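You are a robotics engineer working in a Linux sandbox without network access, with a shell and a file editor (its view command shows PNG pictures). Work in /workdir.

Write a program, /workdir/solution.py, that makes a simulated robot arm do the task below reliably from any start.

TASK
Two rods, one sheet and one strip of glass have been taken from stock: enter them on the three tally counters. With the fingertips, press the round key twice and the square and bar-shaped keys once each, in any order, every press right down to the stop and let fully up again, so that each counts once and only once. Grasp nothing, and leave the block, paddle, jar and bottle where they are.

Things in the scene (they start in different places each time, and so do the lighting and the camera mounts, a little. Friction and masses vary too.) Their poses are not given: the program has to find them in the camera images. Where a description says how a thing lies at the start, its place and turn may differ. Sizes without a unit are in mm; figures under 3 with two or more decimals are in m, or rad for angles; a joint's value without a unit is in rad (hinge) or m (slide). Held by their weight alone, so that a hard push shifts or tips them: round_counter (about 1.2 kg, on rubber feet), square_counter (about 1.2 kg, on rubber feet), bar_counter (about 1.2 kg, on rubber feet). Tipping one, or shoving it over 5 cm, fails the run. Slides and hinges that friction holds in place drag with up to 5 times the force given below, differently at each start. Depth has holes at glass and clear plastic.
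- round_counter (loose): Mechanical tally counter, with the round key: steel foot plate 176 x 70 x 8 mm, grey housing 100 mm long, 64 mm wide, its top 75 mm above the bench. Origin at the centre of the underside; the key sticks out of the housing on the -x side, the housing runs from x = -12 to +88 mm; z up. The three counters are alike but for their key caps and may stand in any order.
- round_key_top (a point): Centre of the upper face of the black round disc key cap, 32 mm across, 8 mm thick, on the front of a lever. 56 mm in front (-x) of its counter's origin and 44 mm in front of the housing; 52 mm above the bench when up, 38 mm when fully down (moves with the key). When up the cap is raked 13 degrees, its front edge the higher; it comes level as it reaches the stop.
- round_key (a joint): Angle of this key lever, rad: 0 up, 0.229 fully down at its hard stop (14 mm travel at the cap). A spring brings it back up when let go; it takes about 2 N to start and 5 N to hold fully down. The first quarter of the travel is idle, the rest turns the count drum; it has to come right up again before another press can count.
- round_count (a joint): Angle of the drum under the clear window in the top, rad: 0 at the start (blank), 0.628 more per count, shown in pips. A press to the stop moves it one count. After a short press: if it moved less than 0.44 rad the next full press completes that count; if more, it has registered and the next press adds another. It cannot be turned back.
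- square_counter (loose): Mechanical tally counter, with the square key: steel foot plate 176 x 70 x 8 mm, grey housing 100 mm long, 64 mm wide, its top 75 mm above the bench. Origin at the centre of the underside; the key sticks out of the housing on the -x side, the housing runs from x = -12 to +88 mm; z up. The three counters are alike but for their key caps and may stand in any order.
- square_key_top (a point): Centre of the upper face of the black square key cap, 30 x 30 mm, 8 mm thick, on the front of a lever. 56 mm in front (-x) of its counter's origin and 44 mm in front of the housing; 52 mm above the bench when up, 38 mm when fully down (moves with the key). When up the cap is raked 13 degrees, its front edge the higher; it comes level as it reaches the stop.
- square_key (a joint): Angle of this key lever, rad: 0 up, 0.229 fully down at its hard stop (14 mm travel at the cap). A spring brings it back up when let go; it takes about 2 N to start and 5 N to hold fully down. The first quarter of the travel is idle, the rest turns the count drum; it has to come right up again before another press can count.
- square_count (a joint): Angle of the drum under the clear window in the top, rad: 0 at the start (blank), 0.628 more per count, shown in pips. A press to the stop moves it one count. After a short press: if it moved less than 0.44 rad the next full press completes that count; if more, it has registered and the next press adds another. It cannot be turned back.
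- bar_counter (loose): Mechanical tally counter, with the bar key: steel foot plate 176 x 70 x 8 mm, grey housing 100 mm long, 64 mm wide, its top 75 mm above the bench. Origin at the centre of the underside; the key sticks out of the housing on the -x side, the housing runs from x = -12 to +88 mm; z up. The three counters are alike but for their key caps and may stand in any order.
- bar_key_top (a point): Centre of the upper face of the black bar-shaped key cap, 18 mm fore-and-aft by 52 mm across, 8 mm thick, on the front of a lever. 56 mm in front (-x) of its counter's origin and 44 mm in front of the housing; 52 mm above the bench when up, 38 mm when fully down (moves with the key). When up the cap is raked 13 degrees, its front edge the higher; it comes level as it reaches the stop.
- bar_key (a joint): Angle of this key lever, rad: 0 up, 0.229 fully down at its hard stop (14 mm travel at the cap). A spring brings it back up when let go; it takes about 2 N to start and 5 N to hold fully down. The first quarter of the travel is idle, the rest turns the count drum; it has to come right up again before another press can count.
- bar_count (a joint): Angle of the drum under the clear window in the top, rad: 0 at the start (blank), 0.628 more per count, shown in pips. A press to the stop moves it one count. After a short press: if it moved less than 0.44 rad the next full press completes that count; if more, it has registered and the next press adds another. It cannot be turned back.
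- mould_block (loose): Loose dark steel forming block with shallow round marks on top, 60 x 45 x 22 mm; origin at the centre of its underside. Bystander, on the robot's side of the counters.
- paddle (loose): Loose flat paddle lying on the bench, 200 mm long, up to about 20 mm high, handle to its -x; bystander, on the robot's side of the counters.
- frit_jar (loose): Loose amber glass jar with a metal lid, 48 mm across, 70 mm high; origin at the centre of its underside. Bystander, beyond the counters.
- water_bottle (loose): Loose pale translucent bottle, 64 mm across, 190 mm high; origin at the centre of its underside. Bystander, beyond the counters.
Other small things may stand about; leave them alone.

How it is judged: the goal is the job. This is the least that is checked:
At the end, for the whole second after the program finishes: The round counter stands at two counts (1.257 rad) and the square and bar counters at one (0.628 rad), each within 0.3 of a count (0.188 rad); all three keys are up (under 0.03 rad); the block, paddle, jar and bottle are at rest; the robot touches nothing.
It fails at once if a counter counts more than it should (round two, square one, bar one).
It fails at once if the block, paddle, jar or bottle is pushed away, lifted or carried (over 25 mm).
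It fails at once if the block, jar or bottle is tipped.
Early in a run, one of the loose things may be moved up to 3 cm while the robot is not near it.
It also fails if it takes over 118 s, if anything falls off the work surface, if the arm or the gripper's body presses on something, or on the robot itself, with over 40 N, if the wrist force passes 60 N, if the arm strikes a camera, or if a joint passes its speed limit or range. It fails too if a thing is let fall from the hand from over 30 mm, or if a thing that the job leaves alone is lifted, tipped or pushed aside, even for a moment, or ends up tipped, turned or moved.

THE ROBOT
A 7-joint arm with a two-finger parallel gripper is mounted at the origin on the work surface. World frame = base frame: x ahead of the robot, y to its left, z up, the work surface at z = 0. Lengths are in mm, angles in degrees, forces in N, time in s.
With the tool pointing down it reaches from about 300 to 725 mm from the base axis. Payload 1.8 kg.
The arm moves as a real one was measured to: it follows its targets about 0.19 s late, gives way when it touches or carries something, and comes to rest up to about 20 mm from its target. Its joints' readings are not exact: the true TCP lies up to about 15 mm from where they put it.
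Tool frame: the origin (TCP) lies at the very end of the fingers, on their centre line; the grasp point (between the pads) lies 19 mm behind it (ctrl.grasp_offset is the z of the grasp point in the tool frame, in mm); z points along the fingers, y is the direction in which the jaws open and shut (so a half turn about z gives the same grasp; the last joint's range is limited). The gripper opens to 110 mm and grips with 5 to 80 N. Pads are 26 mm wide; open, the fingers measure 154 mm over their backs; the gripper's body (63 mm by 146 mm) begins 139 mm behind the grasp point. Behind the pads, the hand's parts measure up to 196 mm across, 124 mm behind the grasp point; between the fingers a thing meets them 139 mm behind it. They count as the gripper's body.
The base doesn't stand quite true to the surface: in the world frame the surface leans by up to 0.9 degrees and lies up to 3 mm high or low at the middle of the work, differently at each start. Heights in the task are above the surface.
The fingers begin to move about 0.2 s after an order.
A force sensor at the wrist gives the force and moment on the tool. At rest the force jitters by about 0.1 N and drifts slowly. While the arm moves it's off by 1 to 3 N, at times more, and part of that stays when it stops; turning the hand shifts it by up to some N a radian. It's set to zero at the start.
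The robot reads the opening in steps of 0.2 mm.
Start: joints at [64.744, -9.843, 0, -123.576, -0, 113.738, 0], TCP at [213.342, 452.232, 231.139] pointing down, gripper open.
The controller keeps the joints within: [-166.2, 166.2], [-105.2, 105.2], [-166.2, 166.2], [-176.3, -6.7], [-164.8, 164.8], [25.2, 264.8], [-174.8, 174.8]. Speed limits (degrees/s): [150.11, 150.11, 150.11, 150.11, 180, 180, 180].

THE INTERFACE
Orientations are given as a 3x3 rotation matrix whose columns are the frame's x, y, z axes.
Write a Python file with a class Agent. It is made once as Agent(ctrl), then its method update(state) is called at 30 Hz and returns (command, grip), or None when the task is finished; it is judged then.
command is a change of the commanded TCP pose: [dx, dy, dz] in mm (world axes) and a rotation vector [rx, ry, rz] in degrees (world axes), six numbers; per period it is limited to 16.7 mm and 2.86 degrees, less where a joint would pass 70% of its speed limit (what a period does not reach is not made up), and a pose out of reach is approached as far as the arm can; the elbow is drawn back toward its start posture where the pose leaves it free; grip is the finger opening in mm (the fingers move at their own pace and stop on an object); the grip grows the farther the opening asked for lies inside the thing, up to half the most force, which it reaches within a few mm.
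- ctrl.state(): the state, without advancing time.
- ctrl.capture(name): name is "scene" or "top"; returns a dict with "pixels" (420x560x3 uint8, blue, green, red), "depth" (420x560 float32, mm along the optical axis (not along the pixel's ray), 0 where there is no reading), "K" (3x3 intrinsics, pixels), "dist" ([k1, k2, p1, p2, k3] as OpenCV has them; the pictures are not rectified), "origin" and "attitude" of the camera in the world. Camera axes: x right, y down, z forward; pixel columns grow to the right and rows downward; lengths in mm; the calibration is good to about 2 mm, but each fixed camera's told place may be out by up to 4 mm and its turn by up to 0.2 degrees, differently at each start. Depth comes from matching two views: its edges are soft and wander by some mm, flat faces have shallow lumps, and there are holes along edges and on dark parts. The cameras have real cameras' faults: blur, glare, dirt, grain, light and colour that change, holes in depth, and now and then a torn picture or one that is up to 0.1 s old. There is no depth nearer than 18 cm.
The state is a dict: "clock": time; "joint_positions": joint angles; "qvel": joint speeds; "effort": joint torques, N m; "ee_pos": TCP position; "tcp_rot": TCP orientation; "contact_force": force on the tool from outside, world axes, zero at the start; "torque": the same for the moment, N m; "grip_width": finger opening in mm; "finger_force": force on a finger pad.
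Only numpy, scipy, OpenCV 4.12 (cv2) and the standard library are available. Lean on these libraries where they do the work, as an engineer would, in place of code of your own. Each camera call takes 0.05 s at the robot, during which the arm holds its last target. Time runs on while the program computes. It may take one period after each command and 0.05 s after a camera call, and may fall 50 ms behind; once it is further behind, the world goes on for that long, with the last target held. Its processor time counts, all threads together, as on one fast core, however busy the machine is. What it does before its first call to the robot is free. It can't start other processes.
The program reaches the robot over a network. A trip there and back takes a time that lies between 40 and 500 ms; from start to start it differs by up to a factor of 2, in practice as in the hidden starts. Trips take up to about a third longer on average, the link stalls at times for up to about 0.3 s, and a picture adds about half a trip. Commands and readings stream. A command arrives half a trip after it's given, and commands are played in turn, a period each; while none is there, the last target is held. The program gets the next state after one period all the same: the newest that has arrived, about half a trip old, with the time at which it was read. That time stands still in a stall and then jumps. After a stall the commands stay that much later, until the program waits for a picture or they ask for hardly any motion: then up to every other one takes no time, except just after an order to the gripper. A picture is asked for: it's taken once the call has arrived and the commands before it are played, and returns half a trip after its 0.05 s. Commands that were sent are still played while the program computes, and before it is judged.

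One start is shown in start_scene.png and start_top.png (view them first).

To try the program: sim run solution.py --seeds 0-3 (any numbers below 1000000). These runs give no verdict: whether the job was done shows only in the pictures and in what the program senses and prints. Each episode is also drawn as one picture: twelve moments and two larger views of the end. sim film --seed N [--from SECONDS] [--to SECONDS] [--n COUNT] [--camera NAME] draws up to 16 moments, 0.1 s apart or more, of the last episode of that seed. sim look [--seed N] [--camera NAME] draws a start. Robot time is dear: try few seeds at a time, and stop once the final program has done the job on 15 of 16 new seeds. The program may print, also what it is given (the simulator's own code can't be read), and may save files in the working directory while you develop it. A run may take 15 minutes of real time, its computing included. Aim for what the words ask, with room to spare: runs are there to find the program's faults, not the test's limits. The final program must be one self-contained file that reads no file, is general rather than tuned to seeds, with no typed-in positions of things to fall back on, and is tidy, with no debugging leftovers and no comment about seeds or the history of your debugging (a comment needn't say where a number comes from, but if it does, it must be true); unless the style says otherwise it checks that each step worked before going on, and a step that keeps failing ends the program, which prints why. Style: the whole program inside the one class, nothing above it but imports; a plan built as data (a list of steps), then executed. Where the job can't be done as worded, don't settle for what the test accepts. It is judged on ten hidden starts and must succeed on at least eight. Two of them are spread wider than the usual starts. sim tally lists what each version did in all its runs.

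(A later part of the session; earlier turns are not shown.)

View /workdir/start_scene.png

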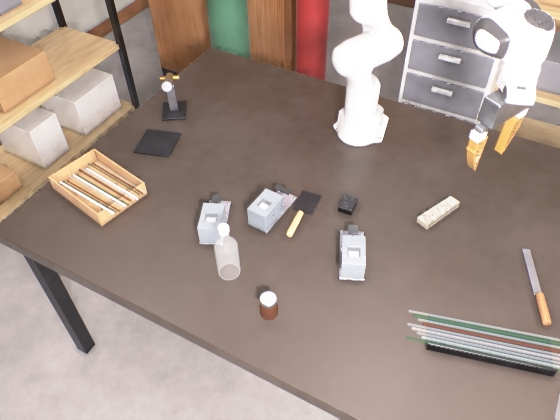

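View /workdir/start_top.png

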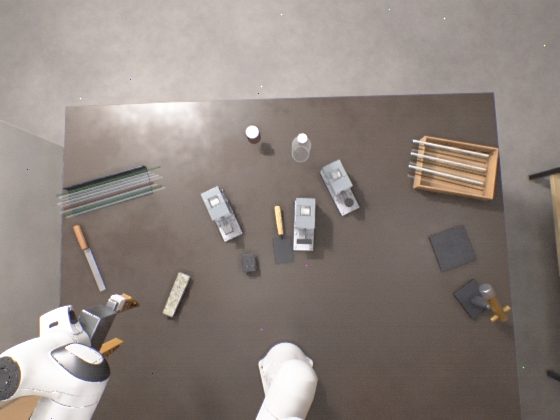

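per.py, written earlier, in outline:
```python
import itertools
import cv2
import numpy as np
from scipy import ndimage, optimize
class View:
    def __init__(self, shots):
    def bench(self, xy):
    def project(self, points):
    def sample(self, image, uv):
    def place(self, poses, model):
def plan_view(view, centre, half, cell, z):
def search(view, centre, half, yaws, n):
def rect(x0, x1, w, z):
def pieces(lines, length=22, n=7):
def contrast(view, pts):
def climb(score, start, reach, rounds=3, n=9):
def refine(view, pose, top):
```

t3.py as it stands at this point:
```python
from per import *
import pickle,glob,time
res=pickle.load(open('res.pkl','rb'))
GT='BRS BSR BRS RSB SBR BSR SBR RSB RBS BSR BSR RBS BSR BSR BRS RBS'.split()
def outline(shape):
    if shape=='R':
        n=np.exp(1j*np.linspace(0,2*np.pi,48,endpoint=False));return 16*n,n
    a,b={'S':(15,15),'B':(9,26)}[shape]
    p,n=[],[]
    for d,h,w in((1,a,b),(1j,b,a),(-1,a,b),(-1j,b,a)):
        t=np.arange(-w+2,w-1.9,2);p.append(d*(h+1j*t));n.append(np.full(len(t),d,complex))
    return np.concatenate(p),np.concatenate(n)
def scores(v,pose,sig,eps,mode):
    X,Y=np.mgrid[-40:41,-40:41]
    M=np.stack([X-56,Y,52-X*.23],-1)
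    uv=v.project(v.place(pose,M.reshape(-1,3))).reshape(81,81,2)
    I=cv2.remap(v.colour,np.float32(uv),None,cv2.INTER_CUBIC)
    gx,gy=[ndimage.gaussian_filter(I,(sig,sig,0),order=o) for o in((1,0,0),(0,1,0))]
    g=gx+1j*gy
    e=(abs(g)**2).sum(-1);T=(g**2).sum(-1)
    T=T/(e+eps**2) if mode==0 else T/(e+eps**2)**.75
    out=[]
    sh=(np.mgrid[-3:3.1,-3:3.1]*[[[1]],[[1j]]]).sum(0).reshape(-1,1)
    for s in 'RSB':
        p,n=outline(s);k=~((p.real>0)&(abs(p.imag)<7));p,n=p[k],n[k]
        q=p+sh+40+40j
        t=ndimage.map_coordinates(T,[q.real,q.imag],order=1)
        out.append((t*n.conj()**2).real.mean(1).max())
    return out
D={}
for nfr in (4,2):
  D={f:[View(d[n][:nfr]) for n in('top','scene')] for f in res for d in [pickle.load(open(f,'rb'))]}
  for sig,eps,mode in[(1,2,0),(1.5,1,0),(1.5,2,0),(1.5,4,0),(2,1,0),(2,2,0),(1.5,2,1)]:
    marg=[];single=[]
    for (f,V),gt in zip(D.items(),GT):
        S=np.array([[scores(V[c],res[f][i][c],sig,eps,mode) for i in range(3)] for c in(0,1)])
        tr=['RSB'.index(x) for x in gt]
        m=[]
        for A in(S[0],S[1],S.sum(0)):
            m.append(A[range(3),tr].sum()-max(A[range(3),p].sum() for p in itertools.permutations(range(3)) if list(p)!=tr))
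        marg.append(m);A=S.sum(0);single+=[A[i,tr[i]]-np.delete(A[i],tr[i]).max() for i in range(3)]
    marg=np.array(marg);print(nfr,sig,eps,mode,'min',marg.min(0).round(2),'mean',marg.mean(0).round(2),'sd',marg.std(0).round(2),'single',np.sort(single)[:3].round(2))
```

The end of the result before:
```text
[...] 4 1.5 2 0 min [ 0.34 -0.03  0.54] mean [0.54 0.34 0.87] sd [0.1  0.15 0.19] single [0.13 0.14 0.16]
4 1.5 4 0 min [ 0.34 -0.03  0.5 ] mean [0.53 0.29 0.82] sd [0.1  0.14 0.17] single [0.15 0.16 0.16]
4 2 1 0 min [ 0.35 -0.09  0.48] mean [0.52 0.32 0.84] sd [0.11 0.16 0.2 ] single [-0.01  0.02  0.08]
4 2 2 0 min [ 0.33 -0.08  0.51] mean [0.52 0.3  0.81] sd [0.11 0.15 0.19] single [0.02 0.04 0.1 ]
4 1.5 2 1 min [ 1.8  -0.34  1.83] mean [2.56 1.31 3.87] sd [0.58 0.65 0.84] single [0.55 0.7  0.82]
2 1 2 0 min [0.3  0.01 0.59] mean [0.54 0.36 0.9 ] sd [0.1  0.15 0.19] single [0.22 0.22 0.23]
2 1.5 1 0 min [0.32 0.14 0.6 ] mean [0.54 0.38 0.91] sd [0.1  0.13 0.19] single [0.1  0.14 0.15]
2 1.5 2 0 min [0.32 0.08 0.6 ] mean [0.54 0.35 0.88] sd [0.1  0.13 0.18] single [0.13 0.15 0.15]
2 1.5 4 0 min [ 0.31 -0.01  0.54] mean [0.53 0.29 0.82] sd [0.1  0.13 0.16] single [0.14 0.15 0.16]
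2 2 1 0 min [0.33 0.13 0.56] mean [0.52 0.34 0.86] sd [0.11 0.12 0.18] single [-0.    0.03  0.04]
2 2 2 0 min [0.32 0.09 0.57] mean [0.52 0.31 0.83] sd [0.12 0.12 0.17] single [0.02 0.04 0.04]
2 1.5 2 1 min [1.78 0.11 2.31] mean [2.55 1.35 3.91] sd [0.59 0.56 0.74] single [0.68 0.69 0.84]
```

```bash
cd /workdir; cat > t4.py <<'E'
from per import *
import pickle,glob,time
log,shots,keys=pickle.load(open(glob.glob('data/e1*')[0],'rb'))
res=pickle.load(open('res.pkl','rb'));R=res['data/g1_885.pkl']
rows=[]
for tag,im,st in(shots[0],shots[-1]):
    t=[]
    for c,n in enumerate(('top','scene')):
        v=View(im[n])
        for r in R:
            X,Y=np.meshgrid(np.arange(76,16,-.25),np.arange(30,-30,-.25),indexing='ij')
            uv=v.project(v.place(r[c],np.stack([X,Y,X*0+70],-1).reshape(-1,3))).reshape(240,240,2)
            t.append(np.clip((cv2.remap(v.colour,np.float32(uv),None,cv2.INTER_CUBIC)-130)*2,0,255))
    rows.append(np.hstack(t))
A=np.vstack(rows)
# torn frames
bad=[]
for f in sorted(glob.glob('data/g*')):
    d=pickle.load(open(f,'rb'))
    for n in('top','scene'):
        S=np.float32([x['pixels'] for x in d[n]]);S/=S.mean((1,2),keepdims=True);M=np.median(S,0)
        e=[(abs(cv2.blur(s-M,(3,3))).max(-1)>.25).sum() for s in S]
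        if max(e)>20: print(f,n,e);bad.append(np.uint8(np.clip(abs(S[np.argmax(e)]-M)*300+M*40,0,255)))
B=np.hstack([cv2.resize(b,(480,360)) for b in (bad*3)[:3]])
cv2.imwrite('a.png',np.uint8(np.vstack([A,B])))
E
python3 t4.py
```

View /workdir/a.png

```text
data/g9_9615.pkl scene [np.int64(124), np.int64(30), np.int64(2), np.int64(37274)]
```

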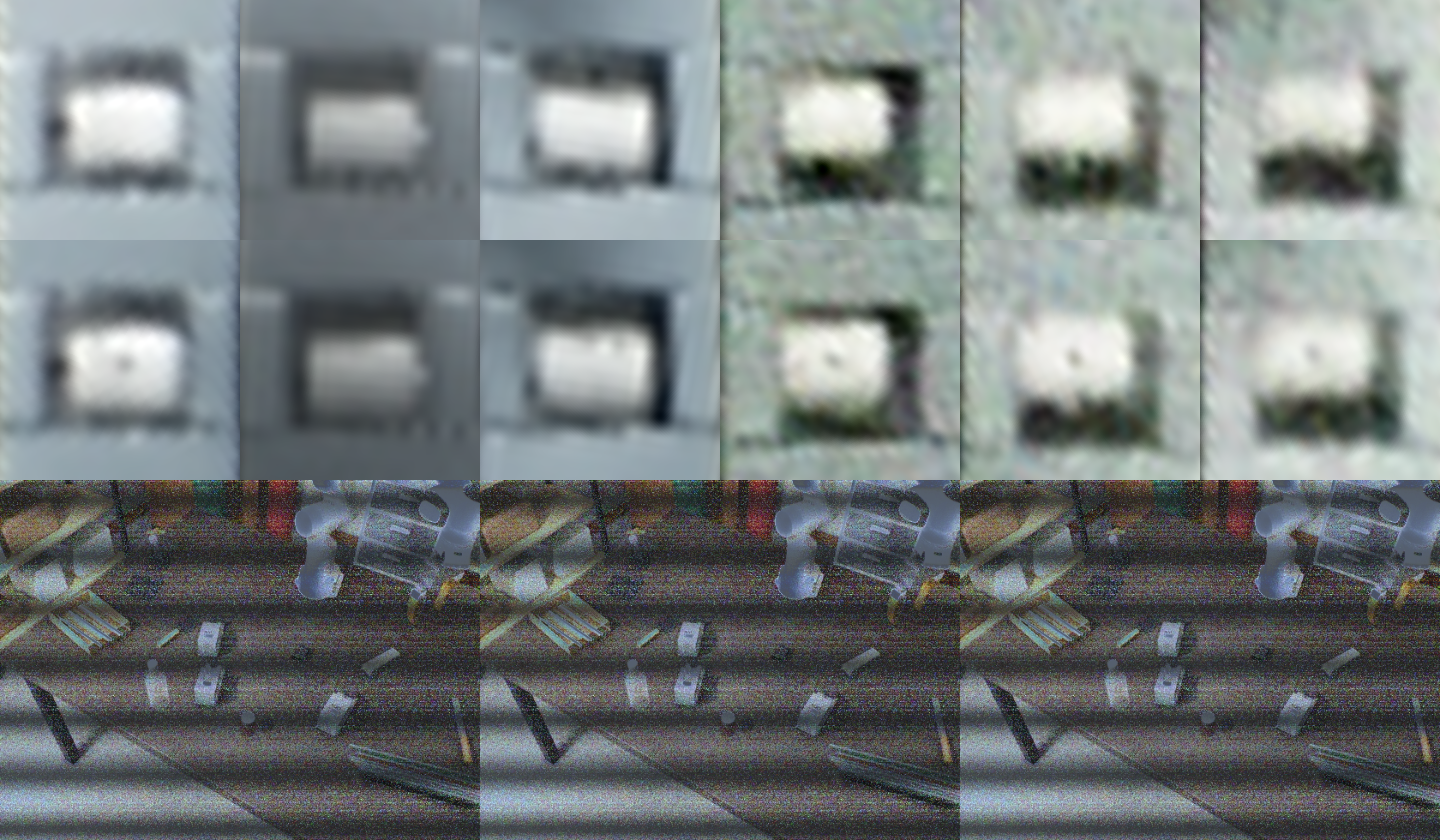

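```bash
cd /workdir; cat > solution.py <<'E'
import itertools

import cv2
import numpy as np
from scipy import ndimage, optimize
from scipy.spatial.transform import Rotation


class Agent:
    """Enters counts on three tally counters by pressing their keys with the closed fingertips.

    Both cameras survey the counters and tell the key caps apart. Over each key the scene camera
    sees the fingertips and the counter in the same picture, which cancels the errors of the camera
    and of the joint readings; one touch on a housing supplies the height that a single view lacks.
    A press is done when the force climbs steeply with the fingertips at the height of the stop.

    Lengths are in mm and forces in N. A counter's pose is (x, y, yaw in rad); heights are above the bench.
    """

    # The job
    PRESSES = {"round": 2, "square": 1, "bar": 1}

    # A counter, in its own frame
    LID_X, LID_HALF, LID_Z = 38.0, (50.0, 32.0), 75.0
    WINDOW_X, WINDOW_HALF = 46.0, (18.0, 18.0)
    FOOT_HALF, FOOT_Z = (88.0, 35.0), 8.0
    KEY_X, KEY_UP_Z, KEY_DOWN_Z, KEY_RAKE = -56.0, 52.0, 38.0, 0.229
    CAP_HALF = {"round": (16.0, 16.0), "square": (15.0, 15.0), "bar": (9.0, 26.0)}
    GAUGE_X = 8.0  # solid part of the lid, in front of the window

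    # The closed fingers form a wedge: (distance behind the tip, half thickness), and half its width
    WEDGE, WEDGE_HALF_WIDTH = ((0.0, 2.5), (60.0, 29.0)), 13.0

    # Motion
    RATE = 30.0
    TRAVEL_Z, KEY_CLEAR_Z = 120.0, 72.0
    TRAVEL_SPEED, NEAR_SPEED, PUSH_SPEED = 200.0, 60.0, 12.0  # mm/s
    TURN_SPEED = 40.0  # degrees/s
    REPLY_TIME = 0.9  # s from the last command of a move until the readings can show its end

    # Contact
    FIRM_RISE, FIRM_TRAVEL = 6.0, 2.0  # a hard stop: the force rises this much within this travel
    TOUCH_FORCE, MAX_FORCE = 2.5, 28.0
    STOP_TOLERANCE = 5.0
    HEIGHT_DOUBT = 22.0  # how far off the height readings may be before the first touch

    TRIES = 3

    class Failed(Exception):
        """A step did not work, and it is safe to try it again."""

    class Abort(Exception):
        """A step did not work, and trying it again could do harm."""

    class View:
        """Several pictures from one camera, merged and rectified, with heights above the bench."""

        def __init__(self, shots, lean=None):
            self.K, self.origin, self.attitude = (shots[0][k] for k in ("K", "origin", "attitude"))
            rows, cols = shots[0]["depth"].shape
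            maps = cv2.initUndistortRectifyMap(self.K, shots[0]["dist"], None, self.K, (cols, rows), cv2.CV_32FC1)

            colours = np.float32([s["pixels"] for s in shots])
            levels = colours.mean(axis=(1, 2), keepdims=True, dtype=float) + 1.0
            colours *= levels.mean(axis=0) / levels
            self.colour = cv2.remap(np.median(colours, axis=0), *maps, cv2.INTER_CUBIC)

            depths = np.float32([s["depth"] for s in shots])
            with np.errstate(invalid="ignore"):
                depth = depths.sum(axis=0) / np.float32((depths > 0).sum(axis=0))
            depth = cv2.remap(depth, *maps, cv2.INTER_NEAREST)
            pixels = np.mgrid[:cols, :rows].T
            points = self.origin + self.ray(pixels) * depth[..., None]

            near = points[::4, ::4].reshape(-1, 3)
            near = near[(abs(near[:, 2]) < 35) & (near[:, 0] > 250) & (np.hypot(near[:, 0], near[:, 1]) < 800)]
            if len(near) < 300:
                raise Agent.Failed("the bench does not show in the depth picture")
            design = np.c_[near[:, :2], np.ones(len(near))]
            plane = optimize.least_squares(lambda c: design @ c - near[:, 2], np.zeros(3), lambda c: design,
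                                           loss="cauchy", f_scale=3.0).x
            self.height = np.float32(points[..., 2] - points[..., :2] @ plane[:2] - plane[2])
            # The depth's own offset is larger than the bench's, so only the plane's lean is kept.
            self.lean = lean or (plane[:2], near[:, :2].mean(axis=0))

        def bench(self, xy):
            """World z of the bench at xy."""
            slope, middle = self.lean
            return (xy - middle) @ slope

        def ray(self, pixels):
            """World direction through each pixel, per unit of depth."""
            return np.insert(pixels, 2, 1, axis=-1) @ (self.attitude @ np.linalg.inv(self.K)).T

        def project(self, points):
            image = (points - self.origin) @ (self.attitude @ self.K.T)
            return image[..., :2] / image[..., 2:]

        def pixels_at(self, xy, height):
            return self.project(np.concatenate([xy, (height + self.bench(xy))[..., None]], axis=-1))

        @staticmethod
        def sample(image, pixels, interpolation=cv2.INTER_LINEAR):
            grid = np.float32(pixels).reshape(len(pixels), -1, 2)
            return cv2.remap(image, grid, None, interpolation).reshape(pixels.shape[:-1] + image.shape[2:])

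    # ---------------------------------------------------------------- plan

    def __init__(self, ctrl):
        self.ctrl = ctrl
        self.state = None
        self.target = self.rotation = None  # where the joint readings should put the TCP, and its turn
        self.trim = np.zeros(3)  # what is commanded beyond the target to make up for the arm's sag
        self.survey_view = None
        self.poses = {}  # each counter's pose, by the shape of its cap
        self.sighting = None  # the fingertips as last seen: camera origin, ray, TCP reading
        self.height_error = 0.0  # TCP reading minus true height
        self.script = self.run()

    def update(self, state):
        self.state = state
        command = next(self.script, None)
        return None if command is None else (command, 0.0)

    def run(self):
        self.target = np.array(self.state["ee_pos"], float)
        self.rotation = Rotation.from_matrix(self.state["tcp_rot"])
        if (yield from self.execute([("survey",)])) and (yield from self.execute(self.make_plan())):
            print("Done: every key was pressed to its stop and released.")

    def make_plan(self):
        """The steps of the job, taking the counters from the robot's left to its right."""
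        plan = []
        for name in sorted(self.poses, key=lambda n: -self.poses[n][1]):
            first = not plan
            plan.append(("look", name))
            if first:
                plan.append(("gauge", name))
            plan += [("press", name), ("release", name)] * self.PRESSES[name]
        return plan + [("withdraw",)]

    def execute(self, plan):
        """Carry out the steps in turn; returns whether they all worked."""
        for action, *args in plan:
            label = " ".join([action, *args])
            try:
                yield from self.attempt(action, args, label)
            except (self.Failed, self.Abort) as reason:
                print(f"Giving up at '{label}': {reason}")
                yield from self.rise()
                return False
        return True

    def attempt(self, action, args, label):
        for tries in range(1, self.TRIES + 1):
            try:
                if tries > 1 and action in ("gauge", "press"):
                    yield from self.look(*args)
                report = yield from getattr(self, action)(*args)
                print(f"{self.state['clock']:5.1f} s  {label}: {report}")
                return
            except self.Failed as reason:
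                if tries == self.TRIES:
                    raise
                print(f"{self.state['clock']:5.1f} s  {label} failed, trying again: {reason}")

    # ---------------------------------------------------------------- steps

    def survey(self):
        """Find the three counters and tell which is which."""
        yield from self.hold(0.1)
        top = self.photograph("top")
        scene = self.photograph("scene", top.lean)
        found = self.find_housings(top, (500.0, 0.0), (400.0, 650.0), np.radians(np.arange(0, 360, 6)), 3)
        poses = [self.fit_edges(top, pose, with_foot=True) for pose in found]
        scores = np.array([self.cap_scores(top, pose) + self.cap_scores(scene, self.find_again(scene, pose))
                           for pose in poses])
        ranked = sorted((scores[range(3), order].sum(), order) for order in itertools.permutations(range(3)))
        margin = ranked[-1][0] - ranked[-2][0]
        if margin < 0.15:
            raise self.Failed(f"the key caps cannot be told apart (margin {margin:.2f})")
        self.survey_view = top
        self.poses = {list(self.CAP_HALF)[i]: pose for i, pose in zip(ranked[-1][1], poses)}
        places = ", ".join(f"{n} ({p[0]:.0f}, {p[1]:.0f})" for n, p in self.poses.items())
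        return f"{places}; caps told apart by a margin of {margin:.2f}"

    def look(self, name):
        """Hover over the key and find both the counter and the fingertips with the scene camera."""
        pose = self.poses[name]
        yield from self.rise()
        yield from self.move(self.reading_at(self.place(pose, self.KEY_X), self.TRAVEL_Z), self.TRAVEL_SPEED,
                             self.hand_rotation(pose))
        yield from self.rest()
        if self.state["grip_width"] > 3.0:
            raise self.Failed("the fingers have not closed")
        view = self.photograph("scene", self.survey_view.lean)
        self.state = self.ctrl.state()
        self.poses[name] = self.find_again(view, pose)
        self.sighting = view.origin, self.find_fingertips(view), np.array(self.state["ee_pos"])
        shift = self.place(self.poses[name], self.KEY_X) - self.place(pose, self.KEY_X)
        return f"key {shift.round(1)} mm from where it was last seen, fingertips {self.tip_offset().round(1)} mm off"

    def gauge(self, name):
        """Touch the lid, whose height is known, to learn the error of the height readings."""
        yield from self.go_over(name, self.GAUGE_X, self.TRAVEL_Z)
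        yield from self.go_over(name, self.GAUGE_X, self.LID_Z + self.HEIGHT_DOUBT + 8.0)
        firm, heights, _ = yield from self.push(self.LID_Z, self.HEIGHT_DOUBT, 0.0)
        if not firm:
            raise self.Failed("the fingertips did not meet the lid")
        self.height_error += heights[-1] - self.LID_Z
        yield from self.rise()
        return f"the height reads {self.height_error:.1f} mm high, fingertips {self.tip_offset().round(1)} mm off"

    def press(self, name):
        """Push the key down in one stroke until it is on its stop."""
        if self.height(self.target) > self.LID_Z:
            yield from self.go_over(name, self.KEY_X, self.TRAVEL_Z)
        yield from self.go_over(name, self.KEY_X, self.KEY_CLEAR_Z)
        yield from self.settle()
        firm, heights, forces = yield from self.push(self.KEY_DOWN_Z, self.STOP_TOLERANCE, 4.0)
        loaded = heights[forces > self.TOUCH_FORCE]
        if not firm:
            # Above half travel the drum has not registered, and the next full press completes the count.
            if np.all(loaded > (self.KEY_UP_Z + self.KEY_DOWN_Z) / 2):
                raise self.Failed("the fingertips missed the key")
            raise self.Abort("the stop was not felt, and another press might count twice")
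        miss = heights[-1] - self.KEY_DOWN_Z
        self.height_error += miss
        yield from self.hold(0.3)
        return (f"on the stop with {forces[-1]:.1f} N, {loaded.max() - heights[-1]:.1f} mm down under load, "
                f"{miss:+.1f} mm from the expected height")

    def release(self, name):
        """Lift the fingertips clear of the cap, so that the spring brings the key right up."""
        held = self.state["contact_force"][2]
        yield from self.go_over(name, self.KEY_X, self.KEY_CLEAR_Z + 4.0)
        yield from self.rest()
        gap = self.height(self.state["ee_pos"]) - self.KEY_UP_Z
        if gap < 10.0:
            self.trim[2] += 10.0
            yield np.array([0.0, 0.0, 10.0, 0.0, 0.0, 0.0])
            raise self.Failed("the fingertips are not clear of the key")
        return f"{gap:.0f} mm clear, {held - self.state['contact_force'][2]:.1f} N let off"

    def withdraw(self):
        yield from self.rise()
        yield from self.rest()
        height = self.height(self.state["ee_pos"])
        if height < self.LID_Z + 15.0:
            raise self.Failed("the hand has not risen above the counters")
        return f"fingertips {height:.0f} mm above the bench"

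    # ---------------------------------------------------------------- geometry

    @staticmethod
    def place(pose, x, y=0.0):
        """World xy of the point (x, y) of a counter; poses and points broadcast."""
        cos, sin = np.cos(pose[..., 2]), np.sin(pose[..., 2])
        return np.stack([pose[..., 0] + cos * x - sin * y, pose[..., 1] + sin * x + cos * y], axis=-1)

    @staticmethod
    def hand_rotation(pose):
        """Fingers down with their edge along the lever, by the half turn that twists the wrist less."""
        bearing = np.arctan2(pose[1], pose[0])
        yaw = bearing + (pose[2] - bearing + np.pi / 2) % np.pi - np.pi / 2
        return Rotation.from_euler("xz", [np.pi, yaw])

    def height(self, reading):
        """Height of the fingertips above the bench for a TCP reading."""
        return reading[2] - self.height_error - self.survey_view.bench(reading[:2])

    def tip_offset(self):
        """Where the scene camera places the fingertips in xy, less where the joint readings do."""
        if self.sighting is None:
            return np.zeros(2)
        origin, ray, reading = self.sighting
        tip = origin + ray * (reading[2] - self.height_error - origin[2]) / ray[2]
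        return tip[:2] - reading[:2]

    def reading_at(self, xy, height):
        """The TCP reading with the fingertips at xy, as the scene camera has it, and at this height."""
        xy = xy - self.tip_offset()
        return np.append(xy, height + self.height_error + self.survey_view.bench(xy))

    # ---------------------------------------------------------------- motion

    def hold(self, seconds):
        for _ in range(round(seconds * self.RATE)):
            yield np.zeros(6)

    def move(self, goal, speed, rotation=None):
        """Carry the target to the goal along a straight line, easing in and out."""
        rotation = self.rotation if rotation is None else rotation
        change = np.r_[goal - self.target, (rotation * self.rotation.inv()).as_rotvec(degrees=True)]
        seconds = max(np.linalg.norm(change[:3]) / speed, np.linalg.norm(change[3:]) / self.TURN_SPEED, 0.2)
        progress = (1 - np.cos(np.linspace(0, np.pi, round(seconds * self.RATE) + 1))) / 2
        self.target, self.rotation = goal, rotation
        for share in np.diff(progress):
            yield change * share

    def go_over(self, name, x, height):
        yield from self.move(self.reading_at(self.place(self.poses[name], x), height), self.NEAR_SPEED)

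    def rise(self):
        """Go straight up to the travel height, if below it."""
        lift = 0.0 if self.survey_view is None else self.TRAVEL_Z - self.height(self.target)
        if lift > 1.0:
            yield from self.move(self.target + [0.0, 0.0, lift], self.NEAR_SPEED)

    def rest(self):
        """Wait until fresh readings show the arm standing still."""
        yield from self.hold(self.REPLY_TIME - 0.2)
        mark = self.state
        for _ in range(round(4.0 * self.RATE)):
            yield np.zeros(6)
            if np.linalg.norm(self.state["ee_pos"] - mark["ee_pos"]) > 0.5:
                mark = self.state
            elif self.state["clock"] - mark["clock"] > 0.25:
                return
        raise self.Failed("the arm does not come to rest")

    def correct(self, change):
        """The command that shifts the arm without shifting its target."""
        self.trim += change
        return np.r_[change, 0.0, 0.0, 0.0]

    def settle(self):
        """Correct the arm's sideways error at rest."""
        for _ in range(4):
            yield from self.rest()
            error = (self.target - self.state["ee_pos"]) * [1, 1, 0]
            if np.linalg.norm(error) < 3.0:
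                return
            for _ in range(6):
                yield self.correct(error / 6)
        raise self.Failed(f"the arm stays {np.linalg.norm(error):.0f} mm from its target")

    def push(self, stop, tolerance, overrun):
        """Descend slowly until a hard stop is felt within the tolerance of the given height.

        Ends early on too much force, or once the fingertips are lower than the stop can be.
        Returns whether the stop was felt, and the heights and upward forces along the way.
        """
        step = np.array([0.0, 0.0, -self.PUSH_SPEED / self.RATE])
        baseline = self.state["contact_force"][2]
        trace, clock, stale = [], None, 0
        for _ in range(round(15.0 * self.RATE)):
            stale = stale + 1 if self.state["clock"] == clock else 0
            clock = self.state["clock"]
            trace.append((self.height(self.state["ee_pos"]), self.state["contact_force"][2] - baseline))
            heights, forces = np.transpose(trace)
            rise = forces[-1] - forces[heights < heights[-1] + self.FIRM_TRAVEL].min()
            if rise > self.FIRM_RISE and abs(heights[-1] - stop) < tolerance:
                return True, heights, forces
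            if forces[-1] > self.MAX_FORCE or heights[-1] < stop - tolerance - overrun:
                break
            if stale > 2:
                yield np.zeros(6)
                continue
            self.target = self.target + step
            free = forces[-1] < self.TOUCH_FORCE and heights[-1] > self.KEY_UP_Z + 4.0
            drift = (self.target - self.state["ee_pos"]) * [1, 1, 0] * free
            yield self.correct(0.7 * drift / self.RATE) + np.r_[step, 0.0, 0.0, 0.0]
        return False, heights, forces

    # ---------------------------------------------------------------- vision

    def photograph(self, camera, lean=None):
        return self.View([self.ctrl.capture(camera) for _ in range(3)], lean)

    @staticmethod
    def maximise(score, start, reach, steps):
        """Coarse-to-fine grid search; score takes an array of candidates."""
        grid = np.array(list(itertools.product(np.linspace(-1, 1, steps), repeat=len(start))))
        for zoom in (1, 3, 9):
            candidates = start + grid * reach / zoom
            scores = score(candidates)
            start = candidates[scores.argmax()]
        return start, scores.max()

    def find_housings(self, view, centre, reach, yaws, count):
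        """Rough poses of counters, by matching their lid and key against a map of heights."""
        cell = 3.0
        xy = np.stack(np.meshgrid(*(np.arange(c - r, c + r, cell) for c, r in zip(centre, reach)), indexing="ij"), -1)
        lid_map, cap_map = (np.float32(abs(view.sample(view.height, view.pixels_at(xy, z)) - z) < 13.0)
                            for z in (self.LID_Z, self.KEY_UP_Z - 5.0))
        offsets = np.mgrid[-36:37, -36:37] * cell
        maps = []
        for yaw in yaws:
            local = self.place(np.array([self.LID_X, 0.0, -yaw]), *offsets)

            def box(x, half):
                return np.all(abs(local - [x, 0.0]) < half, axis=-1)

            lid = box(self.LID_X, self.LID_HALF) & ~box(self.WINDOW_X, self.WINDOW_HALF)
            rim = box(self.LID_X, np.add(self.LID_HALF, 10.0)) & ~lid
            cap = box(self.KEY_X, np.min(list(self.CAP_HALF.values()), axis=0))
            maps.append(cv2.filter2D(lid_map, -1, lid / lid.sum() - rim / rim.sum(), borderType=cv2.BORDER_CONSTANT)
                        + cv2.filter2D(cap_map, -1, 0.25 * cap / cap.sum(), borderType=cv2.BORDER_CONSTANT))
        best, turn = np.max(maps, axis=0), yaws[np.argmax(maps, axis=0)]
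        poses = []
        for _ in range(count):
            peak = np.unravel_index(best.argmax(), best.shape)
            if best[peak] < 0.48:
                raise self.Failed(f"{len(poses)} of {count} counters found")
            poses.append(self.pose_from_lid(np.append(xy[peak], turn[peak])))
            best[np.linalg.norm(xy - xy[peak], axis=-1) < 60.0] = 0.0
        return poses

    def pose_from_lid(self, lid):
        """A counter's pose from the centre and yaw of its lid."""
        return np.concatenate([self.place(lid, -self.LID_X), lid[..., 2:]], axis=-1)

    def find_again(self, view, pose):
        """The pose, in this view, of the counter last seen near the given pose."""
        yaws = pose[2] + np.radians(np.arange(-24, 25, 4))
        rough, = self.find_housings(view, self.place(pose, self.LID_X), (115.0, 115.0), yaws, 1)
        if np.linalg.norm(self.place(rough, self.LID_X) - self.place(pose, self.LID_X)) > 60.0:
            raise self.Failed("the counter is no longer where it was")
        return self.fit_edges(view, rough, with_foot=False)

    def fit_edges(self, view, pose, with_foot):
        """Refine a pose until the outline of the lid, and of the foot plate's front, lies on colour edges."""
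        corners = np.array([(-1, -1), (1, -1), (1, 1), (-1, 1), (-1, -1)])
        outlines = [np.insert(corners * self.LID_HALF + [self.LID_X, 0.0], 2, self.LID_Z, axis=1)]
        if with_foot:
            x, y = self.FOOT_HALF
            outlines.append(np.insert([(-x / 3, y), (-x, y), (-x, -y), (-x / 3, -y)], 2, self.FOOT_Z, axis=1))
        pieces = np.concatenate([np.linspace(a, b, 7 * round(np.linalg.norm(b - a) / 22.0) + 2)[1:-1].reshape(-1, 7, 3)
                                 for outline in outlines for a, b in zip(outline, outline[1:])])

        def contrast(lids):
            xy = self.place(self.pose_from_lid(lids)[:, None, None], pieces[..., 0], pieces[..., 1])
            pixels = view.pixels_at(xy, pieces[..., 2])
            along = pixels[:, :, -1:] - pixels[:, :, :1]
            across = 0.8 * along[..., ::-1] * [1, -1] / np.linalg.norm(along, axis=-1, keepdims=True)
            step = view.sample(view.colour, pixels + across) - view.sample(view.colour, pixels - across)
            return np.sqrt(np.linalg.norm(step.mean(axis=2), axis=-1)).mean(axis=1)

        lid, _ = self.maximise(contrast, np.append(self.place(pose, self.LID_X), pose[2]), [8.0, 8.0, 0.12], 9)
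        return self.pose_from_lid(lid)

    def cap_outline(self, name):
        """Points on a cap's rim and their normals, as complex numbers, except where the lever joins."""
        a, b = self.CAP_HALF[name]
        if name == "round":
            normals = np.exp(2j * np.pi * np.arange(48) / 48)
            points = a * normals
        else:
            points, normals = np.transpose([(normal * (out + 1j * t), normal)
                                            for normal, out, half in ((1, a, b), (1j, b, a), (-1, a, b), (-1j, b, a))
                                            for t in np.arange(2 - half, half - 1, 2)])
        free = (points.real < 0) | (abs(points.imag) >= 7.0)
        return points[free], normals[free]

    def cap_scores(self, view, pose):
        """For each shape of cap, how well the picture's edges run along its outline."""
        half = 40
        x, y = np.mgrid[-half:half + 1, -half:half + 1]
        pixels = view.pixels_at(self.place(pose, self.KEY_X + x, y), self.KEY_UP_Z - self.KEY_RAKE * x)
        patch = view.sample(view.colour, pixels, cv2.INTER_CUBIC)
        dx, dy = (ndimage.gaussian_filter(patch, (1, 1, 0), order=order) for order in ((1, 0, 0), (0, 1, 0)))
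        # Squaring the gradient keeps an edge's direction and drops which side is the darker.
        direction = ((dx + 1j * dy) ** 2).sum(axis=-1) / ((dx ** 2 + dy ** 2).sum(axis=-1) + 4.0)
        centres = (x + half + 1j * (y + half))[(abs(x) <= 3) & (abs(y) <= 3)]
        scores = []
        for name in self.CAP_HALF:
            points, normals = self.cap_outline(name)
            spots = centres[:, None] + points
            seen = ndimage.map_coordinates(direction, [spots.real, spots.imag], order=1)
            scores.append((seen * normals.conj() ** 2).real.mean(axis=1).max())
        return np.array(scores)

    def find_fingertips(self, view):
        """The camera's ray to the TCP, by sliding the wedge's silhouette onto the orange fingers."""
        wedge = np.array([(sx * self.WEDGE_HALF_WIDTH, sy * half, -back)
                          for back, half in self.WEDGE for sx in (-1, 1) for sy in (-1, 1)])
        corners = view.project(self.state["ee_pos"] + wedge @ np.transpose(self.state["tcp_rot"]))
        hull = cv2.convexHull(np.float32(corners), returnPoints=False).ravel()
        points, normals = [], []
        for i, j in zip(hull, np.roll(hull, -1)):
            if wedge[i, 2] == 0 or wedge[j, 2] == 0:
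                along = corners[j] - corners[i]
                length = np.linalg.norm(along)
                count = int(2 * length) + 1
                points += list(corners[i] + np.outer((np.arange(count) + 0.5) / count, along))
                normals += [along[::-1] * [1, -1] / length] * count
        points, normals = np.array(points), np.array(normals)
        orange = view.colour[..., 2] - view.colour[..., 0]

        def contrast(shifts):
            spots = points + shifts[:, None]
            step = view.sample(orange, spots - 1.2 * normals) - view.sample(orange, spots + 1.2 * normals)
            return (np.sign(step) * np.sqrt(abs(step))).mean(axis=1)

        shift, quality = self.maximise(contrast, np.zeros(2), 13.0, 27)
        if quality < 3.0:
            raise self.Failed("the fingertips do not show in the picture")
        self.dbg = points + shift, quality
        return view.ray(view.project(self.state["ee_pos"]) + shift)
E
cat > t5.py <<'E'
from solution import *
import pickle,glob,time
GT='BRS BSR BRS RSB SBR BSR SBR RSB RBS BSR BSR RBS BSR BSR BRS RBS'.split()
class C:
    def __init__(s,d): s.d={k:list(d[k]) for k in('top','scene')}
    def capture(s,n): return s.d[n].pop()
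def run(g):
    try:
        while 1: next(g)
    except StopIteration as e: return e.value
for f,gt in zip(sorted(glob.glob('data/g*')),GT):
    a=Agent(C(pickle.load(open(f,'rb'))));t=time.process_time()
    r=run(a.survey())
    print(gt==''.join(n[0].upper() for n in sorted(a.poses,key=lambda n:-a.poses[n][1])),r,round(time.process_time()-t,1))
log,shots,keys=pickle.load(open(glob.glob('data/e1*')[0],'rb'))
a=Agent(C(shots[0][1]));run(a.survey());T=[]
for tag,im,st in shots[1:7]:
    name=['bar','square','round'][int(tag[-1])]
    v=a.View(im['scene'],a.survey_view.lean);a.state=st
    p=a.find_again(v,a.poses[name]);a.sighting=v.origin,a.find_fingertips(v),st['ee_pos'];a.height_error=7.3
    d=st['ee_pos'][:2]+a.tip_offset()-a.place(p,-56)
    print(tag,a.height(st['ee_pos']).round(1),a.tip_offset().round(1),'tip in key frame',a.place(np.array([0,0,-p[2]]),*d).round(1),a.dbg[1])
    c=a.dbg[0].mean(0).round()
    I=cv2.resize(cv2.getRectSubPix(v.colour,(51,51),tuple(c)),None,fx=10,fy=10,interpolation=cv2.INTER_CUBIC)
    for q in a.dbg[0]: cv2.circle(I,tuple(((q-c+25.5)*10).astype(int)),1,(255,0,0),-1)
    T.append(I)
cv2.imwrite('a.png',np.uint8(np.clip(np.vstack([np.hstack(T[::2]),np.hstack(T[1::2])]),0,255)))
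E
python3 t5.py
```

View /workdir/a.png

```text
True square (618, -257), round (659, -111), bar (569, 216); caps told apart by a margin of 0.99 3.2
True round (585, -132), square (582, 60), bar (621, 210); caps told apart by a margin of 0.56 3.0
True bar (490, 299), square (536, -231), round (583, 67); caps told apart by a margin of 1.20 3.0
True round (539, 254), bar (609, -293), square (622, 102); caps told apart by a margin of 1.14 2.8
True bar (617, -43), square (547, 257), round (536, -218); caps told apart by a margin of 0.69 2.7
True round (526, -331), square (617, -62), bar (559, 188); caps told apart by a margin of 1.12 3.0
True round (493, -372), square (529, 349), bar (583, 104); caps told apart by a margin of 1.05 3.1
True bar (624, -190), round (617, 202), square (559, -49); caps told apart by a margin of 0.92 3.0
True bar (618, 47), round (457, 427), square (529, -327); caps told apart by a margin of 0.98 2.8
True round (449, -163), bar (543, 314), square (541, 14); caps told apart by a margin of 0.74 2.6
True bar (599, 276), round (476, -354), square (648, -76); caps told apart by a margin of 0.96 2.8
True bar (636, -26), round (454, 310), square (549, -294); caps told apart by a margin of 1.08 2.4
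True bar (456, 411), square (628, -140), round (577, -311); caps told apart by a margin of 0.70 2.4
True bar (634, 293), square (597, 3), round (604, -245); caps told apart by a margin of 0.72 2.8
True bar (530, 336), round (653, -72), square (472, -191); caps told apart by a margin of 1.08 3.0
True square (539, -334), round (541, 231), bar (549, -41); caps told apart by a margin of 0.69 2.6
hover0 86.2 [-18.9   1.9] tip in key frame [-8.6  1.7] 7.6617537
down0 36.8 [-19.4   1.5] tip in key frame [-8.3  2.2] 7.6737404
hover1 87.4 [-15.9   5.2] tip in key frame [-0.   9.1] 7.614175
down1 36.8 [-17.1   4.4] tip in key frame [2.8 8.1] 7.1692715
hover2 86.9 [-13.9   7.8] tip in key frame [1.5 1.9] 7.609313
down2 37.2 [-16.3   5.3] tip in key frame [ 2.9 -1.6] 6.5987897
```

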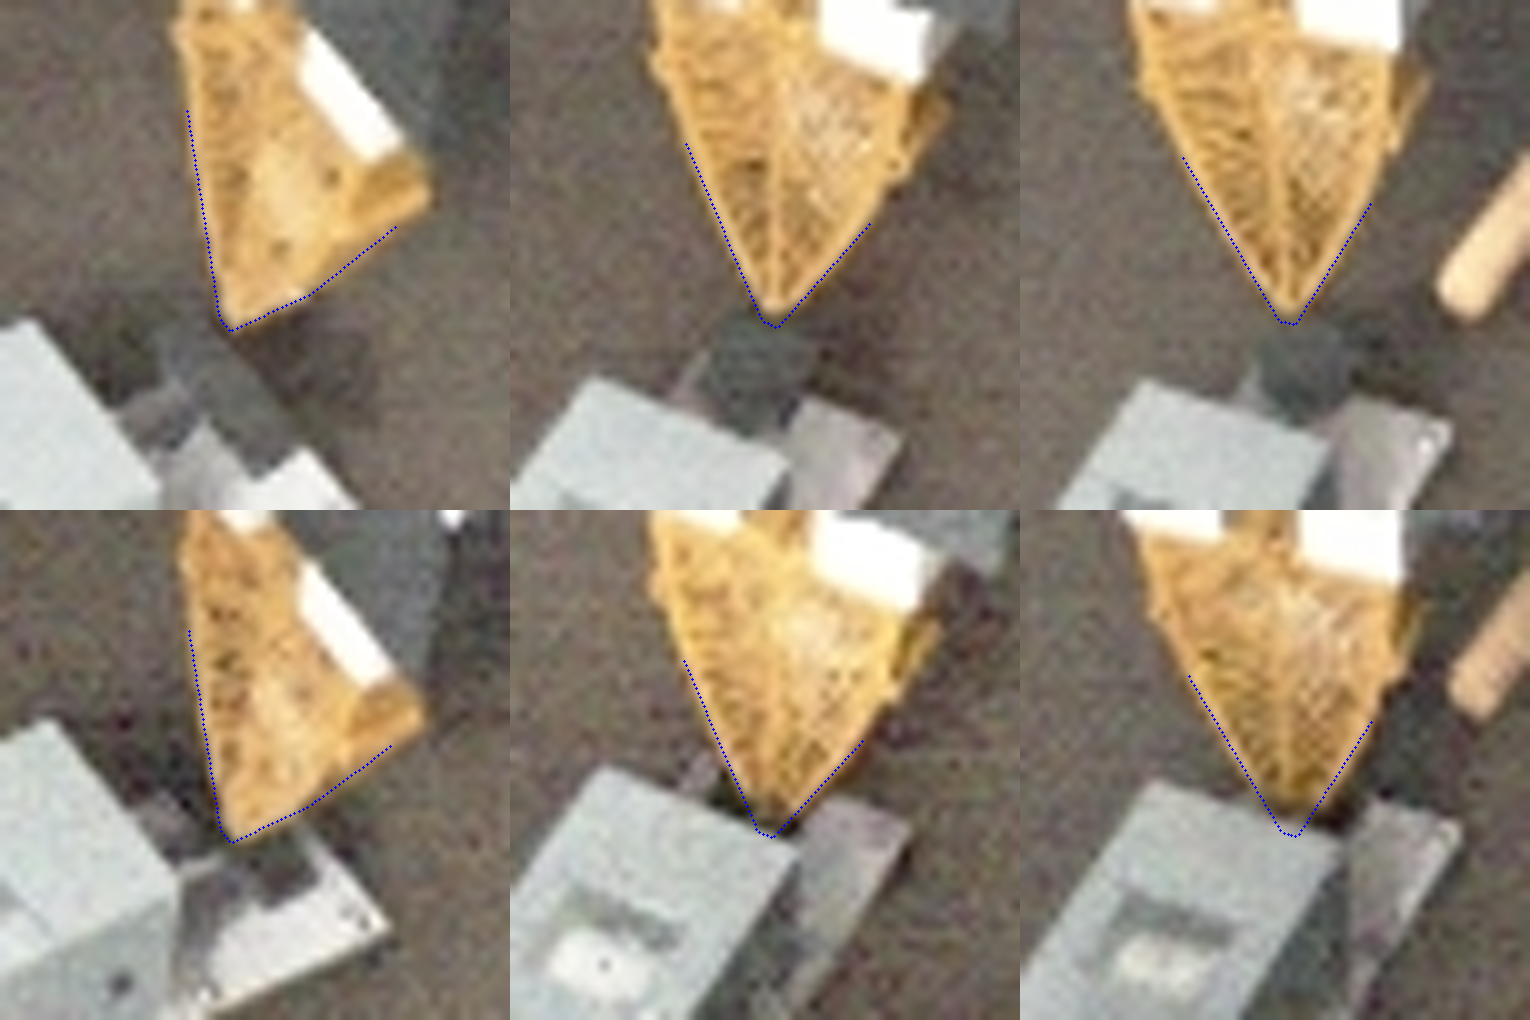

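```bash
cd /workdir; python3 - <<'E'
s=open('solution.py').read()
def rep(a,b):
    global s
    assert s.count(a)==1,a
    s=s.replace(a,b)
rep("        self.dbg = points + shift, quality\n","")
rep("""    TOUCH_FORCE, MAX_FORCE = 2.5, 28.0
    STOP_TOLERANCE = 5.0
""","""    TOUCH_FORCE, STOP_FORCE, MAX_FORCE = 2.5, 12.0, 28.0
    STOP_TOLERANCE = 7.0
""")
rep("TRAVEL_Z, KEY_CLEAR_Z = 120.0, 72.0","TRAVEL_Z, KEY_CLEAR_Z = 120.0, 75.0")
rep("""        self.trim = np.zeros(3)  # what is commanded beyond the target to make up for the arm's sag
""","")
rep("""        self.script = self.run()
""","""        self.free_force = 0.0  # upward force reading before the last push
        self.script = self.run()
""")
rep("self.push(self.LID_Z, self.HEIGHT_DOUBT, 0.0)","self.push(self.LID_Z, self.HEIGHT_DOUBT, self.FIRM_RISE)")
rep("self.push(self.KEY_DOWN_Z, self.STOP_TOLERANCE, 4.0)","self.push(self.KEY_DOWN_Z, self.STOP_TOLERANCE, self.STOP_FORCE)")
rep("""        if self.height(self.target) > self.LID_Z:
            yield from self.go_over(name, self.KEY_X, self.TRAVEL_Z)
""","""        yield from self.go_over(name, self.KEY_X, self.height(self.target))
""")
a=s.index("        held = self.state"); b=s.index("    def withdraw")
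s=s[:a]+'''        yield from self.go_over(name, self.KEY_X, self.KEY_CLEAR_Z)
        yield from self.rest()
        gap = self.height(self.state["ee_pos"]) - self.KEY_UP_Z
        load = self.state["contact_force"][2] - self.free_force
        if gap < 10.0 or load > self.FIRM_RISE:
            yield from self.nudge(np.array([0.0, 0.0, 8.0]))
            raise self.Failed("the fingertips are not clear of the key")
        return f"{gap:.0f} mm clear of the cap, {load:.1f} N left"

'''+s[b:]
rep('''    def correct(self, change):
        """The command that shifts the arm without shifting its target."""
        self.trim += change
        return np.r_[change, 0.0, 0.0, 0.0]
''','''    @staticmethod
    def nudge(change):
        """Shift the commanded pose but not the target, to make up for the arm's sag and friction."""
        for _ in range(6):
            yield np.r_[change / 6, 0.0, 0.0, 0.0]
''')
rep("""            for _ in range(6):
                yield self.correct(error / 6)
""","""            yield from self.nudge(error)
""")
rep("def push(self, stop, tolerance, overrun):","def push(self, stop, tolerance, force):")
rep('"""Descend slowly until a hard stop is felt within the tolerance of the given height.','"""Descend slowly until a hard stop bears the given force within the tolerance of its height.')
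rep('baseline = self.state["contact_force"][2]','self.free_force = self.state["contact_force"][2]')
rep('[2] - baseline))','[2] - self.free_force))')
rep("if rise > self.FIRM_RISE and abs","if forces[-1] > force and rise > self.FIRM_RISE and abs")
rep("stop - tolerance - overrun","stop - tolerance")
rep("yield self.correct(0.7 * drift / self.RATE) + np.r_[step, 0.0, 0.0, 0.0]","yield np.r_[step + self.DRIFT_GAIN * drift / self.RATE, 0.0, 0.0, 0.0]")
rep("    REPLY_TIME =","    DRIFT_GAIN = 0.7  # 1/s, sideways correction during a descent\n    REPLY_TIME =")
open('solution.py','w').write(s)
E
cat > wrap.txt <<'E'

import pickle, os
Base=Agent
class Agent(Base):
    STOPSHOT=True
    def __init__(s,c):
        s.log=[];s.shots=[];s.tag='';super().__init__(c)
    def update(s,st):
        r=super().update(st)
        s.log.append((s.tag,st,None if s.target is None else s.target.copy()))
        return r
    def photograph(s,cam,lean=None):
        sh=[s.ctrl.capture(cam) for _ in range(3)];s.shots.append((s.tag,cam,sh,s.ctrl.state(),s.height_error))
        return s.View(sh,lean)
    def attempt(s,a,args,label):
        s.tag=label
        yield from super().attempt(a,args,label)
        if a=='press' and s.STOPSHOT:
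            yield from s.hold(.4)
            sh=[s.ctrl.capture('scene')];s.shots.append((s.tag,'scene',sh,s.ctrl.state(),s.height_error))
    def run(s):
        yield from super().run()
        print('finished at',s.state['clock'],os.getpid())
        sh=[s.ctrl.capture('scene') for _ in range(5)];s.shots.append(('end','scene',sh,s.ctrl.state(),s.height_error))
        pickle.dump((s.log,s.shots,s.poses,s.survey_view and s.survey_view.lean),open('data/r_%d.pkl'%os.getpid(),'wb'))
E
cat solution.py wrap.txt > dev.py; time sim run dev.py --seeds 1,8,10,14 2>&1 | tee run1.log
```

```text
seed 1: ran (83.27 s, 0.94 s of it while the program computed)
  peaks (forces smoothed over 0.04 s; joint_speed as a share of its limit): {'wrist_N': 17.24, 'joint_speed': 0.24}
  printed:
      0.0 s  survey: square (618, -257), round (659, -111), bar (569, 216); caps told apart by a margin of 1.01
      9.0 s  look bar: key [ 6.9 -3.4] mm from where it was last seen, fingertips [2.2 7.2] mm off
     15.0 s  gauge bar: the height reads 5.3 mm high, fingertips [-2.5  5.7] mm off
     25.9 s  press bar: on the stop with 13.1 N, 13.7 mm down under load, -1.8 mm from the expected height
     29.0 s  release bar: 18 mm clear of the cap, 0.3 N left
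     34.4 s  look round: key [ 6.2 -4.5] mm from where it was last seen, fingertips [ 1.3 14.6] mm off
     43.5 s  press round: on the stop with 12.0 N, 13.3 mm down under load, +1.9 mm from the expected height
     46.5 s  release round: 18 mm clear of the cap, -0.2 N left
     56.4 s  press round: on the stop with 12.0 N, 13.8 mm down under load, -0.3 mm from the expected height
     59.5 s  release round: 18 mm clear of the cap, -0.3 N left
     64.0 s  look square: key [ 6.5 -4.7] mm from where it was last seen, fingertips [ 3.3 16.1] mm off
     74.1 s  press square: on the stop with 13.2 N, 13.5 mm down under load, +0.8 mm from the expected height
     77.2 s  release square: 18 mm clear of the cap, 0.2 N left
     78.9 s  withdraw: fingertips 116 mm above the bench
    Done: every key was pressed to its stop and released.
    finished at 78.9 11536
seed 8: ran (83.7 s, 1.06 s of it while the program computed)
  peaks (forces smoothed over 0.04 s; joint_speed as a share of its limit): {'wrist_N': 18.09, 'joint_speed': 0.19}
  printed:
      0.0 s  survey: bar (618, 47), round (457, 427), square (529, -327); caps told apart by a margin of 1.01
      8.0 s  look round: key [5.  0.6] mm from where it was last seen, fingertips [ 4.4 -0.4] mm off
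     14.0 s  gauge round: the height reads 5.4 mm high, fingertips [-0.9 -1. ] mm off
     24.8 s  press round: on the stop with 12.2 N, 13.1 mm down under load, -1.7 mm from the expected height
     27.8 s  release round: 18 mm clear of the cap, -0.0 N left
     37.1 s  press round: on the stop with 12.1 N, 14.0 mm down under load, -0.3 mm from the expected height
     40.1 s  release round: 18 mm clear of the cap, 0.0 N left
     45.4 s  look bar: key [5.  1.7] mm from where it was last seen, fingertips [-1.3  4.9] mm off
     55.6 s  press bar: on the stop with 12.2 N, 12.4 mm down under load, +0.2 mm from the expected height
     58.6 s  release bar: 18 mm clear of the cap, 0.1 N left
     64.0 s  look square: key [4.4 1. ] mm from where it was last seen, fingertips [1.8 8.3] mm off
     74.8 s  press square: on the stop with 14.2 N, 13.1 mm down under load, -0.2 mm from the expected height
     77.8 s  release square: 18 mm clear of the cap, -0.3 N left
     79.5 s  withdraw: fingertips 116 mm above the bench
    Done: every key was pressed to its stop and released.
    finished at 79.4583 11537
seed 10: ran (87.44 s, 1.01 s of it while the program computed)
  peaks (forces smoothed over 0.04 s; joint_speed as a share of its limit): {'wrist_N': 19.33, 'joint_speed': 0.16}
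  printed:
      0.0 s  survey: bar (599, 276), round (476, -354), square (648, -76); caps told apart by a margin of 0.84
     11.4 s  look bar: key [2.6 2.3] mm from where it was last seen, fingertips [1.9 8.3] mm off
     17.4 s  gauge bar: the height reads 7.6 mm high, fingertips [-4.4  6.6] mm off
     29.1 s  press bar: on the stop with 13.6 N, 12.6 mm down under load, -1.8 mm from the expected height
     32.3 s  release bar: 18 mm clear of the cap, 0.0 N left
     38.3 s  look square: key [2.6 3.5] mm from where it was last seen, fingertips [-4.7  7.6] mm off
     47.5 s  press square: on the stop with 13.3 N, 12.7 mm down under load, +0.8 mm from the expected height
     50.7 s  release square: 18 mm clear of the cap, 0.3 N left
     56.3 s  look round: key [3.1 3.4] mm from where it was last seen, fingertips [-2.4 10.1] mm off
     64.3 s  press round: on the stop with 14.3 N, 12.8 mm down under load, -0.1 mm from the expected height
     67.5 s  release round: 18 mm clear of the cap, -0.2 N left
     77.5 s  press round: on the stop with 13.7 N, 14.3 mm down under load, -0.2 mm from the expected height
     80.7 s  release round: 18 mm clear of the cap, -0.1 N left
     82.3 s  withdraw: fingertips 116 mm above the bench
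    Done: every key was pressed to its stop and released.
    finished at 82.35 11538
seed 14: ran (88.28 s, 1.03 s of it while the program computed)
  peaks (forces smoothed over 0.04 s; joint_speed as a share of its limit): {'wrist_N': 19.07, 'joint_speed': 0.27}
  printed:
      0.0 s  survey: bar (530, 336), round (653, -72), square (473, -191); caps told apart by a margin of 0.70
     10.4 s  look bar: key [ 4.1 -0.1] mm from where it was last seen, fingertips [-1.4  5.1] mm off
     16.6 s  gauge bar: the height reads 5.0 mm high, fingertips [-5.8  4.3] mm off
     27.9 s  press bar: on the stop with 12.2 N, 12.1 mm down under load, -1.7 mm from the expected height
     31.1 s  release bar: 18 mm clear of the cap, 0.2 N left
     37.8 s  look round: key [4.7 1.4] mm from where it was last seen, fingertips [-0.7 15.1] mm off
     47.6 s  press round: on the stop with 14.6 N, 13.6 mm down under load, -0.3 mm from the expected height
     50.9 s  release round: 18 mm clear of the cap, 0.2 N left
     61.1 s  press round: on the stop with 14.0 N, 14.8 mm down under load, -0.3 mm from the expected height
     64.4 s  release round: 18 mm clear of the cap, 0.5 N left
     70.0 s  look square: key [5.7 1.7] mm from where it was last seen, fingertips [ 3.7 17.2] mm off
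     77.8 s  press square: on the stop with 12.2 N, 13.4 mm down under load, -0.7 mm from the expected height
     80.9 s  release square: 18 mm clear of the cap, -0.2 N left
     82.8 s  withdraw: fingertips 116 mm above the bench
    Done: every key was pressed to its stop and released.
    finished at 82.775 11539
seed 1 drawn, picture: /workdir/pics/film_21_1.png
seed 8 drawn, picture: /workdir/pics/film_21_8.png
seed 10 drawn, picture: /workdir/pics/film_21_10.png
seed 14 drawn, picture: /workdir/pics/film_21_14.png
4 run

real	5m8.559s
user	0m0.084s
sys	0m0.026s
```

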